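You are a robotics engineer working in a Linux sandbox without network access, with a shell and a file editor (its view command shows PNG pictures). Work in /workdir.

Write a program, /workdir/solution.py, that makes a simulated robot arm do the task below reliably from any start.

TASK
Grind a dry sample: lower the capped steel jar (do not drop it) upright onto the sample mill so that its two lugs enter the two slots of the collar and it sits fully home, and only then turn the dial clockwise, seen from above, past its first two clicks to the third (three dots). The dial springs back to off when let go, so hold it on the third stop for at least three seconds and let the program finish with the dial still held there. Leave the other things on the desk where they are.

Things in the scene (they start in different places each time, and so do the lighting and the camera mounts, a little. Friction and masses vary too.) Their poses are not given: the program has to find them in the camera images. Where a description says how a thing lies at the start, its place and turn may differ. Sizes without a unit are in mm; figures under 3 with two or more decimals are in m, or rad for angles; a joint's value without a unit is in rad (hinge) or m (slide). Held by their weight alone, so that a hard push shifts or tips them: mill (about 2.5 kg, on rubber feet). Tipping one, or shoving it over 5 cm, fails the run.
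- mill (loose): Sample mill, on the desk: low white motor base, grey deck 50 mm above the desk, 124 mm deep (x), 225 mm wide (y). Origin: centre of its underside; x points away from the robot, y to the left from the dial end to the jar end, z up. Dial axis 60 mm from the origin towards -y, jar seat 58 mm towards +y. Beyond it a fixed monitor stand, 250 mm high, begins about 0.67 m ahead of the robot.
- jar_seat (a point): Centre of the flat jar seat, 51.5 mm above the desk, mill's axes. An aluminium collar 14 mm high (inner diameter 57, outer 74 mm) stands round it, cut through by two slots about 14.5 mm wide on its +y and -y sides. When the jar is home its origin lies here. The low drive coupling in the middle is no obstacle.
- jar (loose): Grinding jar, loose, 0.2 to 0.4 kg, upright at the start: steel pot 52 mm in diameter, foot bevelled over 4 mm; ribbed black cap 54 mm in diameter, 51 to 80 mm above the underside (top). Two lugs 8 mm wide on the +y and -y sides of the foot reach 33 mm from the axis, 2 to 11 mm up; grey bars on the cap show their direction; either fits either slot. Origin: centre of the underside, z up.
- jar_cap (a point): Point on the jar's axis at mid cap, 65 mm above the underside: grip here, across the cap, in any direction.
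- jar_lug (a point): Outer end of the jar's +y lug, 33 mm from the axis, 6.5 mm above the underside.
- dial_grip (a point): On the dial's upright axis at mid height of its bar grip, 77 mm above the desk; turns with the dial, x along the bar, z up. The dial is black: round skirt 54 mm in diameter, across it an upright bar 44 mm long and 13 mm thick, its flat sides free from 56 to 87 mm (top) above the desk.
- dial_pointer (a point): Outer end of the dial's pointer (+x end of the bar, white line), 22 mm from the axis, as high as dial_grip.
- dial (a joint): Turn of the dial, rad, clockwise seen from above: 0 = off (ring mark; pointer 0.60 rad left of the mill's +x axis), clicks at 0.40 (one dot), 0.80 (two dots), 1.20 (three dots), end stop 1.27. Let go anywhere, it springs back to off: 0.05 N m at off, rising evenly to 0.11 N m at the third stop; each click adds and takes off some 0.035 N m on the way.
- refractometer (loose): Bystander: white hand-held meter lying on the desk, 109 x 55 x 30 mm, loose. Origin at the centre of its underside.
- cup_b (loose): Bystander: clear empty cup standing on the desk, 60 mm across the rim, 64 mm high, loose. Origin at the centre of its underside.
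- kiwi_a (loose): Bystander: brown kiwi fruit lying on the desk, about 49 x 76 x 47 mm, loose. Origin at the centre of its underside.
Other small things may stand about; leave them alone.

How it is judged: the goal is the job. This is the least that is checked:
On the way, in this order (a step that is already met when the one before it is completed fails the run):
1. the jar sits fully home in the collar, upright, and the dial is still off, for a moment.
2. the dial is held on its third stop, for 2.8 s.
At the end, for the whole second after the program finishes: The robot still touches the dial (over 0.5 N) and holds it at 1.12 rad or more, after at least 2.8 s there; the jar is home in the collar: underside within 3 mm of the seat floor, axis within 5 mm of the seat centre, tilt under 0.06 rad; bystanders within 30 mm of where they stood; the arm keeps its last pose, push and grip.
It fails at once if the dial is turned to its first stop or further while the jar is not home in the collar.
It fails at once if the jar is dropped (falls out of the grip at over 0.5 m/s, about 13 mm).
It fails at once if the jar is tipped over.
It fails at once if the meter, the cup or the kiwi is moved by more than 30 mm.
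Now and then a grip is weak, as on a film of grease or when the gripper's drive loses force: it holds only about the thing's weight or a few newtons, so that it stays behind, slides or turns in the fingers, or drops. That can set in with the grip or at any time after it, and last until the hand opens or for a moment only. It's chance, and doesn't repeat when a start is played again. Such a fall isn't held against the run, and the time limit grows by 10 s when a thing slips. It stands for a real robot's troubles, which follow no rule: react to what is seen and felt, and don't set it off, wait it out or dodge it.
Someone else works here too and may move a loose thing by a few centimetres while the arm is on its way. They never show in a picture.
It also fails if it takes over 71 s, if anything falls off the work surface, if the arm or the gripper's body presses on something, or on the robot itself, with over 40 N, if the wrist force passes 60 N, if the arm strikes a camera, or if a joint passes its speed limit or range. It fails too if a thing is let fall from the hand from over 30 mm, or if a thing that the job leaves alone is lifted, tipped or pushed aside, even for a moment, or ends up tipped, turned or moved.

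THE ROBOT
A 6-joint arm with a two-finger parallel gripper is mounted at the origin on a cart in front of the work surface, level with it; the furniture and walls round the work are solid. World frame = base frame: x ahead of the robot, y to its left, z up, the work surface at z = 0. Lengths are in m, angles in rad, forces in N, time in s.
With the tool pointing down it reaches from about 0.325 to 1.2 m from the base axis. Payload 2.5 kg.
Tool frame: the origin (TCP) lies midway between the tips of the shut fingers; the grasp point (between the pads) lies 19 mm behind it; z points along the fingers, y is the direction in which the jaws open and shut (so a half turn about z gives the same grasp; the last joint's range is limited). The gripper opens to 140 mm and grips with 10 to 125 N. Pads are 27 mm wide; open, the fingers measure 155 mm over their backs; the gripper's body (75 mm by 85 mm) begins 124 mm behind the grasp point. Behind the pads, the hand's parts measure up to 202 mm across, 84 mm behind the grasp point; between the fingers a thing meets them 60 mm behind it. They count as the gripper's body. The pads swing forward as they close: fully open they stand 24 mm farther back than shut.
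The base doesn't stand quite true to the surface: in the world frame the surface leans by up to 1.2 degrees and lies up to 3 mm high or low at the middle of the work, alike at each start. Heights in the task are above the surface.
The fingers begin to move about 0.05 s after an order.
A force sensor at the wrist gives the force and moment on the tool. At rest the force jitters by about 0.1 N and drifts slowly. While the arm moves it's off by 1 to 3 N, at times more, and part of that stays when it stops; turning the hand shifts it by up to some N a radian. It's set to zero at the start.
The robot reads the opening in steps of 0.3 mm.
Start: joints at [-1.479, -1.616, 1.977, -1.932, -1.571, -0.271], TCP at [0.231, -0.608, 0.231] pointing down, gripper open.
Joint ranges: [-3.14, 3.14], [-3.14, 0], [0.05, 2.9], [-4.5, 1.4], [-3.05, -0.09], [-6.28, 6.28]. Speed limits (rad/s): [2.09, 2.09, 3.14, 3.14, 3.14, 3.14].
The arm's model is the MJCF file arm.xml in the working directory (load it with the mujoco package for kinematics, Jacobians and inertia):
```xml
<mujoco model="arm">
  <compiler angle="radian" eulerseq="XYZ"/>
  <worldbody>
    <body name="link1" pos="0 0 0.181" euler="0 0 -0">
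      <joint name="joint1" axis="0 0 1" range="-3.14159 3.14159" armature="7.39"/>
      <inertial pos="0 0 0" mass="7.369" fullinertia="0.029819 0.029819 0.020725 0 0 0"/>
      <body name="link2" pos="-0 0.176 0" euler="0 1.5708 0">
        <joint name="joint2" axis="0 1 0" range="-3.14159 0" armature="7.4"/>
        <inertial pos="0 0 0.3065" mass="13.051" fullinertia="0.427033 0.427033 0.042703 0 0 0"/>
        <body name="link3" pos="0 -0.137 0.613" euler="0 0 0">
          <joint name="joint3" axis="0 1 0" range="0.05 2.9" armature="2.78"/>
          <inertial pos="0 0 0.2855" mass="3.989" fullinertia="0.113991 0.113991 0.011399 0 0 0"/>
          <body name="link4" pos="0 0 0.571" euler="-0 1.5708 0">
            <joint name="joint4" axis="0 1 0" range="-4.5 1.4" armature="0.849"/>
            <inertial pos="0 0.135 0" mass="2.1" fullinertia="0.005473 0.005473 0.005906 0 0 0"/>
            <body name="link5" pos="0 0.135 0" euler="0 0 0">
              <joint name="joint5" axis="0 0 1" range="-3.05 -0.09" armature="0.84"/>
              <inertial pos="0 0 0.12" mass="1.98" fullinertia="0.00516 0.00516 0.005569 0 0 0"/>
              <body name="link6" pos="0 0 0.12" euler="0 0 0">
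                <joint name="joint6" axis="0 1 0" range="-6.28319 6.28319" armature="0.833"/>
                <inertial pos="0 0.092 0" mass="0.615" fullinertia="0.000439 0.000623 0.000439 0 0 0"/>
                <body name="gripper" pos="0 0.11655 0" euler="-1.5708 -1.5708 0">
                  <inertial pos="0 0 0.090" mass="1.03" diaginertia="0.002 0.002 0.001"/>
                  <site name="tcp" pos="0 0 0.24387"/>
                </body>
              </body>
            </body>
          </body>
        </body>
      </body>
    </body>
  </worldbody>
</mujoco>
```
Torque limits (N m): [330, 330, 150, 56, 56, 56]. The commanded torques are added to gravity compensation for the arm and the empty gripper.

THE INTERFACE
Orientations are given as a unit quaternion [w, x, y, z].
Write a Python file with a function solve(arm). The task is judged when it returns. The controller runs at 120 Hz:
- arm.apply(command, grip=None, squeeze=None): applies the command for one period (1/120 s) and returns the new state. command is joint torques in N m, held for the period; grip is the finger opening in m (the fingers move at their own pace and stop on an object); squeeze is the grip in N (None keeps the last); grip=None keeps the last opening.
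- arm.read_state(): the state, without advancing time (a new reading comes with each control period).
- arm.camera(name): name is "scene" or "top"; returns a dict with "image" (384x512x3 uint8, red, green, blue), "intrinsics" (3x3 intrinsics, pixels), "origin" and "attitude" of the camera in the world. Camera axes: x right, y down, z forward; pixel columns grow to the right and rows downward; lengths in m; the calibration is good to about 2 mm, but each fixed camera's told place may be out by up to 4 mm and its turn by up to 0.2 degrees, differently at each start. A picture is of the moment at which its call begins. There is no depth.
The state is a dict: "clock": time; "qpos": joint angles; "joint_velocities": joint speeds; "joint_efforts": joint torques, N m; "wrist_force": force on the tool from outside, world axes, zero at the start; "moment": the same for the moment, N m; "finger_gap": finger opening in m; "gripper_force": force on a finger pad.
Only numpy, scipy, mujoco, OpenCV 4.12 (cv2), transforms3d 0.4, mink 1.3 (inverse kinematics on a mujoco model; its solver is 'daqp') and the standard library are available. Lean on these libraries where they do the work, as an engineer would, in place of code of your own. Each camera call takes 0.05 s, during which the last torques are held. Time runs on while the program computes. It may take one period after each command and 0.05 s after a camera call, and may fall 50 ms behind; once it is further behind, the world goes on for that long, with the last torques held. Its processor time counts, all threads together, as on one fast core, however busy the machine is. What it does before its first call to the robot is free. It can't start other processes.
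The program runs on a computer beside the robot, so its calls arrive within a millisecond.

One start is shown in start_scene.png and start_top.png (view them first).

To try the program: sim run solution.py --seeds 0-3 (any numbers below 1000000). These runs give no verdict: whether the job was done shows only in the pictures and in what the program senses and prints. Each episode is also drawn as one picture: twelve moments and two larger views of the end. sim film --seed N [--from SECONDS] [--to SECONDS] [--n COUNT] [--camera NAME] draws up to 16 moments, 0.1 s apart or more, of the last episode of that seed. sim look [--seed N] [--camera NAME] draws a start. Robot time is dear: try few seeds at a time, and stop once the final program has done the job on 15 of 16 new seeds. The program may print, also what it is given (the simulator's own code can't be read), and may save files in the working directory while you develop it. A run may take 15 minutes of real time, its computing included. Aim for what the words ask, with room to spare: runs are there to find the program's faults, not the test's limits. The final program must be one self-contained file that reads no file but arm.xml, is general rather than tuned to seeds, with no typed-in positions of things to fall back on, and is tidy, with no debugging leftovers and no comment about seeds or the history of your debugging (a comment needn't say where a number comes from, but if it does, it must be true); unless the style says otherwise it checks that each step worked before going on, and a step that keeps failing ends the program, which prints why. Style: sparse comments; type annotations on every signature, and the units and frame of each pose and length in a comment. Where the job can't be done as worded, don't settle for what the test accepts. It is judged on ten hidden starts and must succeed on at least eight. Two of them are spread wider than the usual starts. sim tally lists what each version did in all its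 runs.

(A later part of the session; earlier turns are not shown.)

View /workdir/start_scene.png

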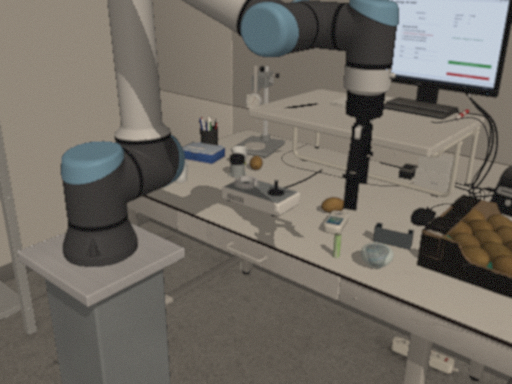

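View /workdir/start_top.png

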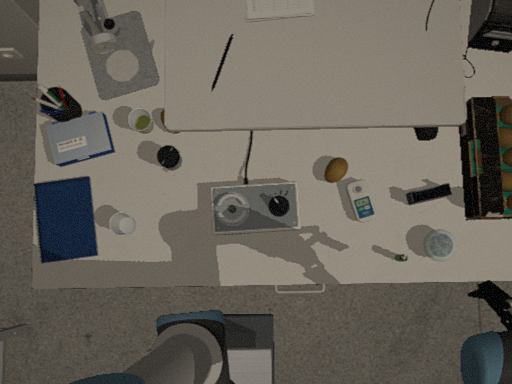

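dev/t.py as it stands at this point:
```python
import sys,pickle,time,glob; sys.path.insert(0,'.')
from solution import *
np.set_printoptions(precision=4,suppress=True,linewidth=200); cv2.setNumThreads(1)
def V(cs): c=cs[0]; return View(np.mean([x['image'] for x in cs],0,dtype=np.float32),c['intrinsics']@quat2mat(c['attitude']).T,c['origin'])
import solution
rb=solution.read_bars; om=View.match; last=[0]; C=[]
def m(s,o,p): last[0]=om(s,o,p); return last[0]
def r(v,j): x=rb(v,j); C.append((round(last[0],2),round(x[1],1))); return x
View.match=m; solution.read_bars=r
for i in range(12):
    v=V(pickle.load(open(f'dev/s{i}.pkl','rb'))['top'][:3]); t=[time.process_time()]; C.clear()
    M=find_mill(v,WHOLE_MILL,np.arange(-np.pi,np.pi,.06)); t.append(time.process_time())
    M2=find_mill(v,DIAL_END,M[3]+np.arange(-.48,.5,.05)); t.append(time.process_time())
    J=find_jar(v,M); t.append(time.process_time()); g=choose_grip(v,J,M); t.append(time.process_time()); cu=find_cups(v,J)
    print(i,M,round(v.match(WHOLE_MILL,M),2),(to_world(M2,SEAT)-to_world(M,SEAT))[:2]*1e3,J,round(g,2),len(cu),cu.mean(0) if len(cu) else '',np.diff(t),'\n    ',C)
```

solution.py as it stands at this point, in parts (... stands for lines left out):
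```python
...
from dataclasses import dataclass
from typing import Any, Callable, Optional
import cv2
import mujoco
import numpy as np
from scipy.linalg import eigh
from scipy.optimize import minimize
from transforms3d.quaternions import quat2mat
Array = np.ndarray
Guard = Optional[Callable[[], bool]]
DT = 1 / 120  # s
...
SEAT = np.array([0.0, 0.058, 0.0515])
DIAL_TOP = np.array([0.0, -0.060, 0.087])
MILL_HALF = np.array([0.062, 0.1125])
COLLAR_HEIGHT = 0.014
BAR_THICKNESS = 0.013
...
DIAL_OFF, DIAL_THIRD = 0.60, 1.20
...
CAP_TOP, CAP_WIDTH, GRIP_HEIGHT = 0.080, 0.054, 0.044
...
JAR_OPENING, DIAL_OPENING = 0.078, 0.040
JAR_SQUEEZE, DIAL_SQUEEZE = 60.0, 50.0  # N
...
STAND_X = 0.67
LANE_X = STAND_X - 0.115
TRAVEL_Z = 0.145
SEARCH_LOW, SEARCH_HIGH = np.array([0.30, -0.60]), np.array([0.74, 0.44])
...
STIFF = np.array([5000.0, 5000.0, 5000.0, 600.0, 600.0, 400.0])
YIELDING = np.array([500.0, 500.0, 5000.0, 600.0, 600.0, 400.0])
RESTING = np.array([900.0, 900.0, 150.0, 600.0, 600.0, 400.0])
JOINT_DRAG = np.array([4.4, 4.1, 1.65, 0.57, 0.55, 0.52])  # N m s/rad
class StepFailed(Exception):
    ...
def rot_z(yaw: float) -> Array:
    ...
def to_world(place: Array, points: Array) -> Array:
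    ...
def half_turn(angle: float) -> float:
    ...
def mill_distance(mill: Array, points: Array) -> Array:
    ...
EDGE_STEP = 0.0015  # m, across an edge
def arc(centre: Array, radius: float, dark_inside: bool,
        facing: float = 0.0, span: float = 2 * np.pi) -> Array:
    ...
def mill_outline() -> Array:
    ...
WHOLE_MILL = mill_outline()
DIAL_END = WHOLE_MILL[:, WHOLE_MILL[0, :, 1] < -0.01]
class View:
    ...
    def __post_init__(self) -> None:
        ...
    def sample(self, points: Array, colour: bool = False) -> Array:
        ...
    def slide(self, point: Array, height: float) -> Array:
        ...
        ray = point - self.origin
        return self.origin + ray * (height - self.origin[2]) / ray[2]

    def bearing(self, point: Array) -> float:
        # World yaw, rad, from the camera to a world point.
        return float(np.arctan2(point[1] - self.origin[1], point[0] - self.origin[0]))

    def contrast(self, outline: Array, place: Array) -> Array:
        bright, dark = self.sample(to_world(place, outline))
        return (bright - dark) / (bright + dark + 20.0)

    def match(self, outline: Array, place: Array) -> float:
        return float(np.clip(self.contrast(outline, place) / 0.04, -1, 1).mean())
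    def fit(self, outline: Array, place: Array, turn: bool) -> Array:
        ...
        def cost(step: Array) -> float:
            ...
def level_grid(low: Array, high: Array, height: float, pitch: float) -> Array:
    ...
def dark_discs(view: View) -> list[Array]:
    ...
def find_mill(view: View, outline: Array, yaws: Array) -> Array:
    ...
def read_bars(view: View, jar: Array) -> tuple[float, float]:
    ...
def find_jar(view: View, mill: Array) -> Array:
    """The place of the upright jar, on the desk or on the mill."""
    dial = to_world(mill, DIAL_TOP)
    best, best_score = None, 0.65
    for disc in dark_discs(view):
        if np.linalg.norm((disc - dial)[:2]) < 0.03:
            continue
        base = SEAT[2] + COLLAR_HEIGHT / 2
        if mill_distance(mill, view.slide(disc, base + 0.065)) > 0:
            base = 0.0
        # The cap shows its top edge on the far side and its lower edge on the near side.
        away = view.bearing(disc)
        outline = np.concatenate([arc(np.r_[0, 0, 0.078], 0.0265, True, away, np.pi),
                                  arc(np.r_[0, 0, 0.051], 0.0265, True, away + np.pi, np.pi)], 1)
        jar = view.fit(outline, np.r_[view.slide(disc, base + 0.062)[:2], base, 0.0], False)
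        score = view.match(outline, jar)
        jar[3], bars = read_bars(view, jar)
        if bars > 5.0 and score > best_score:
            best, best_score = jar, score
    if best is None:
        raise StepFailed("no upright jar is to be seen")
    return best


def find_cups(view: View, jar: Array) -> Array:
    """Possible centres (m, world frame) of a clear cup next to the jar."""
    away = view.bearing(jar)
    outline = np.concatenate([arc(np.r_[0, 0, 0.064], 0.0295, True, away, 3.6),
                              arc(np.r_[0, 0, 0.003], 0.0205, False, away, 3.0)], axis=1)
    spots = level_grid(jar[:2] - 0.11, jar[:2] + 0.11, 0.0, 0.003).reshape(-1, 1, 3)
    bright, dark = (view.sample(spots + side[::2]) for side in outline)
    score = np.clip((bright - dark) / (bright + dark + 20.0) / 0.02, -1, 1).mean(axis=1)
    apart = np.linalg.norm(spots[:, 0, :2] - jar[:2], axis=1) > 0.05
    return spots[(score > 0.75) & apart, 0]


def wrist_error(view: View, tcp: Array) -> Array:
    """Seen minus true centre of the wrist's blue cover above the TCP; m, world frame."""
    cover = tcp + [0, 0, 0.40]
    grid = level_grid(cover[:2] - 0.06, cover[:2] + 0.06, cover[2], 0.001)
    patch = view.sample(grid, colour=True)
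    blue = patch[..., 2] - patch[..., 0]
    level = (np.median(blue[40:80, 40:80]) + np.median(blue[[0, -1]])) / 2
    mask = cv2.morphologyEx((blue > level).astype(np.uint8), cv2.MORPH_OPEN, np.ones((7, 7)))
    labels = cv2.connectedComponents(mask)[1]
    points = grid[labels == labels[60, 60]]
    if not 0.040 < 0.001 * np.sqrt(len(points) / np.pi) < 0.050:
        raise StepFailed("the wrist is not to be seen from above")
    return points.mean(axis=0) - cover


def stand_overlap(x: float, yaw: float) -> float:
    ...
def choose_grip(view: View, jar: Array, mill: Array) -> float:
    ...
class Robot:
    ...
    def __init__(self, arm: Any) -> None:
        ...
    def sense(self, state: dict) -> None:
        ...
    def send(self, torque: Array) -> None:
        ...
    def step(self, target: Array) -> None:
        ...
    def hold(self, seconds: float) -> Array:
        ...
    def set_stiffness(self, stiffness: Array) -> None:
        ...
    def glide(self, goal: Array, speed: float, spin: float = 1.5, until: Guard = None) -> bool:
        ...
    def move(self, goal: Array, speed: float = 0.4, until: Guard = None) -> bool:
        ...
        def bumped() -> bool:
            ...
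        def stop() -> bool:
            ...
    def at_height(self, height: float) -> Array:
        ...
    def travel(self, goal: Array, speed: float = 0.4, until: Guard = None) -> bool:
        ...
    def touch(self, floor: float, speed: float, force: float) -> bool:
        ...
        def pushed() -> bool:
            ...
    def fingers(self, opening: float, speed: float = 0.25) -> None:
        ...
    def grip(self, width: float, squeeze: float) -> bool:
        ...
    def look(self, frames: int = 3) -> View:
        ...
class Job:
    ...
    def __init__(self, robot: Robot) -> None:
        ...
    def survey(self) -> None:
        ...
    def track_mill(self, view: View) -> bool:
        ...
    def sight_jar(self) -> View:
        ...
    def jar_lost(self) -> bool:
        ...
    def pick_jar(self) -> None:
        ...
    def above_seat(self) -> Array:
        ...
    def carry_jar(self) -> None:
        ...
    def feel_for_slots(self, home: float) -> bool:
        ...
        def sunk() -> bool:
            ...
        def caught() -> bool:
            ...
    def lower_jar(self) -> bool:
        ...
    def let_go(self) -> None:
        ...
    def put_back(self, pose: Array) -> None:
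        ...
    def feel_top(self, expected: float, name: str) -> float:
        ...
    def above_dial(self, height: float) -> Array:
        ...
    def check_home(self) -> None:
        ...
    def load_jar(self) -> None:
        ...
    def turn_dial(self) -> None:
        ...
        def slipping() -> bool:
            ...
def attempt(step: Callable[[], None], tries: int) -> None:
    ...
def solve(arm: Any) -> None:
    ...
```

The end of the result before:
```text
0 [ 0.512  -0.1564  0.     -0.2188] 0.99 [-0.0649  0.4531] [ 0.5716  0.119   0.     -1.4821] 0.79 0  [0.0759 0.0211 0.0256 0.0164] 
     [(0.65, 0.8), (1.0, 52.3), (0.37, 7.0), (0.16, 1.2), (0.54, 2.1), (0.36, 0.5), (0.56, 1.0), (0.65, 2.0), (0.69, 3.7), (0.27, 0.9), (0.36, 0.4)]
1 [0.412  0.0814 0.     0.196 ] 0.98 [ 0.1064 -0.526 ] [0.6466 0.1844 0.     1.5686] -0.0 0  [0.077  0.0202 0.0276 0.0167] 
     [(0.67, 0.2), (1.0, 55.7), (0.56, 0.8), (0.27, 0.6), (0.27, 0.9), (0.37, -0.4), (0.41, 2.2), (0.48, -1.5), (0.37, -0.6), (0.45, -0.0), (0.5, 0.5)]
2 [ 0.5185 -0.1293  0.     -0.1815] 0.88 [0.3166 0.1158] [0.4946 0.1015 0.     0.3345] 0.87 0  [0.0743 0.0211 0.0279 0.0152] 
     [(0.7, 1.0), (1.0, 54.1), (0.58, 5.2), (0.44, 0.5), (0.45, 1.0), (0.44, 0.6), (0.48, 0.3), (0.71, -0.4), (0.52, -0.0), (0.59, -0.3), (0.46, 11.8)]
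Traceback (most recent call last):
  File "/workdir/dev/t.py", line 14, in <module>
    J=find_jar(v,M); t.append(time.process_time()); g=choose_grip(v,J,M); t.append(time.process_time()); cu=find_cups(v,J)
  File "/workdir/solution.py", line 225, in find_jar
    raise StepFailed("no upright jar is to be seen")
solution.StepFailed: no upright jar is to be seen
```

```bash
cd /workdir; python - <<'E'
s=open('solution.py').read()
a=s.index("        # The cap shows its top edge"); b=s.index("        score = view.match(outline, jar)")
s=s[:a]+'''        # Only the far edge of the cap stands out against the background, not against the pot.
        outline = arc(np.r_[0, 0, 0.078], 0.0265, True, view.bearing(disc), 3.6)
        spots, scores = view.scan(outline, np.r_[view.slide(disc, base + 0.062)[:2], base], 0.012, 0.3)
        jar = view.fit(outline, np.r_[spots[np.argmax(scores)], 0.0], False)
'''+s[b:]
a=s.index("    spots = level_grid(jar[:2] - 0.11"); b=s.index("def wrist_error")
s=s[:a]+'''    spots, scores = view.scan(outline[:, ::2], jar[:3], 0.11, 0.02)
    return spots[(scores > 0.75) & (np.linalg.norm(spots - jar[:3], axis=1) > 0.05)]


'''+s[b:]
a=s.index("    def contrast("); b=s.index("    def fit(")
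s=s[:a]+'''    def edges(self, bright: Array, dark: Array, full: float) -> Array:
        # Row means of the contrast between world points (m), saturating at full.
        high, low = self.sample(bright), self.sample(dark)
        return np.clip((high - low) / (high + low + 20.0) / full, -1, 1).mean(axis=1)

    def match(self, outline: Array, place: Array) -> float:
        return float(self.edges(*to_world(place, outline)[:, None], 0.04)[0])

    def scan(self, outline: Array, centre: Array, reach: float, full: float) -> tuple[Array, Array]:
        """Origins within reach of centre (m, world frame), and the unturned outline's match there."""
        spots = level_grid(centre[:2] - reach, centre[:2] + reach, centre[2], 0.002).reshape(-1, 1, 3)
        return spots[:, 0], self.edges(spots + outline[0], spots + outline[1], full)

'''+s[b:]
s=s.replace("None, 0.65","None, 0.75").replace("bars > 5.0","bars > 7.0")
open('solution.py','w').write(s)
E
python dev/t.py
```

```text
0 [ 0.512  -0.1564  0.     -0.2188] 0.99 [-0.0649  0.4531] [ 0.5715  0.1186  0.     -1.4853] 0.79 0  [0.0876 0.0227 0.0308 0.0469] 
     [(0.52, -0.4), (1.0, 49.5), (0.48, 4.4), (0.52, 2.9), (0.71, 2.1), (0.32, 0.3), (0.57, 1.2), (1.0, 1.9), (0.69, 4.6), (0.5, 0.8), (0.52, 0.5)]
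1 [0.412  0.0814 0.     0.196 ] 0.98 [ 0.1064 -0.526 ] [0.6465 0.1839 0.     1.5684] -0.0 0  [0.0847 0.0221 0.0293 0.0332] 
     [(0.51, -0.0), (1.0, 50.8), (0.56, -0.4), (0.54, 2.4), (0.61, 2.2), (0.45, 1.9), (0.37, 0.6), (1.0, 2.3), (0.54, -0.1), (0.65, -1.7), (0.18, 5.1)]
2 [ 0.5185 -0.1293  0.     -0.1815] 0.88 [0.3166 0.1158] [0.4947 0.1014 0.     0.3347] 0.87 0  [0.0838 0.0216 0.029  0.0325] 
     [(0.58, 1.9), (1.0, 55.1), (0.63, 0.9), (0.71, 0.3), (0.63, -1.3), (0.47, -0.1), (0.25, 0.3), (0.42, 0.6), (0.56, 0.8), (1.0, -0.2), (0.61, 9.2)]
3 [ 0.5281 -0.0649  0.      0.0349] 1.0 [0.4224 0.1661] [0.6214 0.1635 0.     1.0868] 0.09 0  [0.0859 0.0219 0.029  0.0307] 
     [(0.48, 0.7), (1.0, 52.2), (0.55, 3.9), (0.54, 0.7), (0.38, -0.2), (0.59, 1.2), (0.58, 0.8), (1.0, 2.1), (0.71, 1.8), (0.74, 4.8), (0.56, 0.3)]
4 [ 0.4811 -0.1495  0.     -0.1909] 1.0 [-0.36    0.1263] [ 0.6011  0.1906  0.     -0.8496] 0.35 0  [0.0844 0.0224 0.0272 0.0316] 
     [(0.5, -0.5), (1.0, 65.1), (0.51, 4.2), (0.48, 0.4), (0.57, -0.0), (0.72, 0.5), (0.31, 1.5), (1.0, 1.0), (0.56, 0.6), (0.14, 1.3), (0.41, 0.7)]
5 [ 0.4415 -0.0937  0.     -0.0991] 1.0 [ 0.0165 -0.0685] [0.512  0.1381 0.     1.4651] 0.79 6 [0.562  0.2328 0.    ] [0.0861 0.0218 0.0295 0.0305] 
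     [(0.66, -1.2), (1.0, 41.8), (0.6, 2.0), (0.51, -0.5), (0.4, -0.2), (0.35, 0.9), (0.26, 1.9), (1.0, 2.1), (0.69, 2.8), (0.44, 1.4), (0.35, 5.1)]
6 [ 0.5858 -0.1907  0.     -0.0585] 1.0 [-0.3152 -0.1849] [0.5331 0.2235 0.     0.3343] 0.17 8 [0.6106 0.1862 0.    ] [0.0855 0.022  0.0287 0.0325] 
     [(0.56, -0.1), (1.0, 45.7), (0.52, 1.9), (0.34, 1.7), (0.32, 0.4), (0.34, 0.9), (0.62, 0.4), (0.64, 2.0), (1.0, 3.4), (0.44, 2.1), (0.41, -0.1)]
7 [ 0.4323 -0.0732  0.     -0.1191] 1.0 [ 0.0585 -0.1983] [ 0.6083  0.1877  0.     -1.0068] 0.09 0  [0.0853 0.022  0.0293 0.0323] 
     [(0.45, 0.3), (1.0, 43.9), (0.55, 0.2), (0.59, 2.5), (0.62, -1.1), (0.7, 0.2), (0.35, 0.3), (1.0, 2.9), (0.53, 1.3), (0.53, -0.1), (0.2, 1.3)]
8 [ 0.5117 -0.0445  0.      0.122 ] 1.0 [-0.2336 -0.3598] [ 0.3871  0.1796  0.     -0.8792] -0.79 0  [0.0835 0.022  0.0288 0.0296] 
     [(0.77, -0.7), (1.0, 59.1), (0.45, 5.3), (0.59, 2.7), (0.46, 0.9), (0.35, 2.6), (0.46, -0.5), (0.83, 2.1), (0.54, 0.9), (0.46, 1.2), (0.76, 4.7)]
9 [ 0.5501 -0.0857  0.      0.1183] 0.98 [ 0.0002 -0.0767] [0.5156 0.1247 0.     0.575 ] 0.44 7 [0.6142 0.1967 0.    ] [0.0834 0.0216 0.0288 0.0315] 
     [(0.68, -0.9), (1.0, 56.5), (0.46, 0.9), (0.51, -0.6), (0.5, 0.9), (0.5, 2.2), (0.25, -0.8), (1.0, 2.6), (0.5, -0.1), (0.47, 2.3), (0.77, -0.8)]
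10 [ 0.483  -0.0732  0.     -0.1564] 1.0 [-0.0067  0.1959] [0.5489 0.1567 0.     1.2097] 0.7 0  [0.0845 0.0212 0.0283 0.0327] 
     [(0.5, -0.5), (1.0, 29.8), (0.51, 1.1), (0.56, 0.2), (0.55, -0.0), (1.0, 1.6), (0.16, 0.7), (0.38, 0.4), (0.67, 2.2), (0.7, 0.6), (0.4, 2.5)]
11 [ 0.5547 -0.1756  0.     -0.2104] 0.98 [-0.4444  0.3502] [0.4443 0.1615 0.     1.0937] 0.61 0  [0.0879 0.022  0.0293 0.0302] 
     [(0.74, -2.3), (1.0, 44.9), (0.5, -0.1), (0.52, 0.9), (0.59, -0.3), (0.59, 1.3), (0.37, -0.0), (0.64, 0.3), (1.0, 2.1), (0.69, 1.9), (0.7, -1.0)]
```

```bash
cd /workdir; sed -i 's/bars > 7.0/bars > 13.0/' solution.py; cat > dev/trace.py <<'E'

import pickle
np.set_printoptions(precision=4,suppress=True,linewidth=200)
LOG=[];VIEWS=[]
_s=Robot.send
def _send(self,t):
    _s(self,t); LOG.append(np.r_[self.state['clock'],self.pose,self.target,self.wrench,self.gap,self.state['gripper_force']])
Robot.send=_send
_l=Robot.look
def _look(self,*a):
    v=_l(self,*a); VIEWS.append((self.state['clock'],v.image.astype(np.float16),v.projection,v.origin)); return v
Robot.look=_look
def _wrap(n):
    f=getattr(Job,n)
    def g(self,*a):
        r='EXC'
        try:
            r=f(self,*a); return r
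        finally:
            R=self.robot
            x={'survey':(R.camera_error*1e3,self.mill),'sight_jar':self.jar,'pick_jar':(R.lift,R.gap),'turn_dial':(R.gap,R.wrench,R.pose-self.above_dial(0)),'lower_jar':(r,R.pose-self.above_seat())}.get(n,r)
            print(f"{R.state['clock']:.1f} {n}",R.pose,x)
    setattr(Job,n,g)
for n in 'survey sight_jar pick_jar track_mill feel_for_slots lower_jar feel_top turn_dial'.split(): _wrap(n)
_solve=solve
def solve(arm):
    try: _solve(arm)
    finally:
        k='dev/log_%d.pkl'%(VIEWS[0][3][0]*1e5); print(k); pickle.dump((np.array(LOG),VIEWS),open(k,'wb'))
E
cat > dev/r.sh <<'E'
cat solution.py $2 dev/trace.py > dev/traced.py; sim run dev/traced.py --seeds $1
E
time sh dev/r.sh 0-2
```

```text
seed 0: ran (29.02 s, 0.18 s of it while the program computed)
  peaks (forces smoothed over 0.04 s; joint_speed as a share of its limit): {'wrist_N': 10.61, 'joint_speed': 0.54}
  printed:
    2.4 survey [ 0.3976 -0.1322  0.145   0.0001] (array([ 1.3136,  1.932 , -0.    ]), array([ 0.5106, -0.1583,  0.    , -0.219 ]))
    4.2 sight_jar [0.5549 0.2367 0.145  0.    ] [ 0.5702  0.1169  0.     -1.4858]
    9.3 pick_jar [ 0.5703  0.1169  0.1444 -0.7854] (2.4817078246457243, 0.051338999999999996)
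    11.2 track_mill [ 0.5233 -0.1016  0.1451  0.4813] False
    13.8 lower_jar [ 0.5239 -0.1007  0.0929  0.4813] (True, array([ 0.0007,  0.001 , -0.0521,  0.    ]))
    16.9 feel_top [ 0.5238 -0.1006  0.1301  0.4814] 0.13009698980687934
    17.5 track_mill [ 0.5238 -0.1005  0.1575  0.4813] False
    19.6 feel_top [ 0.4976 -0.2169  0.084   0.3809] 0.08398829347669798
    27.7 turn_dial [ 0.4969 -0.2158  0.0603 -0.8287] (0.010790999999999999, array([-0.7646,  0.009 , -0.4432,  0.3424,  0.4499,  0.1219]), array([-0.0006,  0.0011,  0.0603, -1.2097]))
    The jar is home and the dial is held on its third stop.
    dev/log_39775.pkl
seed 1: ran (30.02 s, 0.19 s of it while the program computed)
  peaks (forces smoothed over 0.04 s; joint_speed as a share of its limit): {'wrist_N': 15.48, 'joint_speed': 0.53}
  printed:
    2.4 survey [ 0.3998 -0.1436  0.145   0.    ] (array([-5.0098,  5.8727, -0.    ]), array([0.417 , 0.0756, 0.    , 0.1961]))
    4.3 sight_jar [0.555  0.2982 0.145  0.    ] [ 0.6515  0.1783  0.     -1.5719]
    9.6 pick_jar [0.6516 0.1784 0.1443 0.    ] (2.6674619537313515, 0.051666)
    11.8 track_mill [ 0.4058  0.1325  0.145  -1.3737] False
    14.2 lower_jar [ 0.4049  0.1316  0.0978 -1.3736] (True, array([-0.0008, -0.0009, -0.0472,  0.    ]))
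    17.1 feel_top [ 0.4048  0.1316  0.1355 -1.3736] 0.1355498995549563
    17.6 track_mill [ 0.4047  0.1316  0.1575 -1.3735] False
    20.6 feel_top [0.4288 0.0167 0.089  0.7961] 0.0890286733211949
    28.7 turn_dial [ 0.4274  0.0167  0.0654 -0.4136] (0.010790999999999999, array([ 0.6205,  0.1776, -0.0047,  0.1533,  0.5359,  0.1456]), array([-0.0013, -0.    ,  0.0654, -1.2097]))
    The jar is home and the dial is held on its third stop.
    dev/log_39997.pkl
seed 2: ran (38.4 s, 0.25 s of it while the program computed)
  peaks (forces smoothed over 0.04 s; joint_speed as a share of its limit): {'wrist_N': 15.69, 'joint_speed': 0.72}; upsets: ['jar was moved 19 mm at 2.9 s']
  printed:
    2.3 survey [ 0.3845 -0.1506  0.145   0.0001] (array([1.1366, 2.8128, 0.    ]), array([ 0.5174, -0.1321, -0.    , -0.1819]))
    5.2 sight_jar [ 0.4935  0.3385  0.145  -0.    ] [0.5101 0.0896 0.     0.3609]
    9.7 pick_jar [0.5079 0.0899 0.0827 0.9598] (0.0, 0.0)
    Trying again: the jar slipped out as it was lifted.
    12.7 sight_jar [ 0.5101  0.2095  0.1575 -0.    ] [0.5128 0.0888 0.     0.4068]
    17.9 pick_jar [ 0.5127  0.0888  0.1442 -1.3089] (3.113251791493278, 0.051011999999999995)
    19.4 track_mill [ 0.5279 -0.075   0.1451 -1.8978] False
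    21.9 lower_jar [ 0.5272 -0.0757  0.0932 -1.8977] (True, array([-0.0007, -0.0006, -0.0518,  0.    ]))
    25.1 feel_top [ 0.5271 -0.0757  0.1306 -1.8978] 0.130582090013328
    25.7 track_mill [ 0.527  -0.0756  0.1575 -1.8977] False
    29.0 feel_top [ 0.5066 -0.1911  0.0844  0.4181] 0.08444033444367371
    37.1 turn_dial [ 0.5055 -0.1905  0.0608 -0.7917] (0.010790999999999999, array([-0.169 , -0.2866, -0.2119,  0.2177,  0.4782,  0.1223]), array([-0.0011,  0.0007,  0.0608, -1.2097]))
    The jar is home and the dial is held on its third stop.
    dev/log_38470.pkl
seed 0 drawn, picture: /workdir/pics/film_18_0.png
seed 1 drawn, picture: /workdir/pics/film_18_1.png
seed 2 drawn, picture: /workdir/pics/film_18_2.png
3 run

real	1m7.475s
user	0m0.034s
sys	0m0.013s
```

View /workdir/pics/film_18_2.png

```bash
cd /workdir; cat > dev/p.py <<'E'
import sys,pickle,numpy as np,cv2
L,V=pickle.load(open(sys.argv[1],'rb')); t0,t1=map(float,sys.argv[2:4]); L=L[(L[:,0]>=t0)&(L[:,0]<=t1)]
rows=[('z',L[:,[3,7]]*1e3),('xy err',(L[:,1:3]-L[:,5:7])*1e3),('yaw',L[:,[4]]),('F',L[:,9:12]),('Mxy',L[:,12:14]),('Mz',L[:,[14]]),('gap',L[:,[15]]*1e3),('gf',L[:,[16]])]
W,H=1800,170; im=np.full((H*len(rows),W,3),255,np.uint8)
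for t in range(int(t0),int(t1)+1):
    x=int((t-t0)/(t1-t0)*W); cv2.line(im,(x,0),(x,9999),(225,)*3); cv2.putText(im,str(t),(x,H*len(rows)-3),0,.4,(0,0,0))
for i,(n,Y) in enumerate(rows):
    lo,hi=Y.min(),Y.max()+1e-9; cv2.putText(im,f'{n} {lo:.3f}..{hi:.3f}',(3,i*H+15),0,.55,(0,0,0)); cv2.line(im,(0,i*H),(W,i*H),(0,0,0))
    for y,c in zip(Y.T,[(0,0,255),(0,150,0),(255,0,0)]): cv2.polylines(im,[np.c_[(L[:,0]-t0)/(t1-t0)*W,i*H+5+(hi-y)/(hi-lo)*(H-10)].astype(np.int32)],False,c)
cv2.imwrite('dev/P.png',im)
I=[cv2.putText(cv2.resize(v[1].astype(np.float32)[80:300,20:370],None,fx=1.7,fy=1.7,interpolation=2).clip(0,255).astype(np.uint8),'%.1f'%v[0],(5,20),0,.7,(255,0,0)) for v in V]; I+=[I[0]*0]*(-len(I)%3)
cv2.imwrite('dev/V.png',np.vstack([np.hstack(I[i:i+3]) for i in range(0,len(I),3)])[...,::-1])
E
python dev/p.py dev/log_38470.pkl 0 38
```

View /workdir/dev/P.png

View /workdir/dev/V.png

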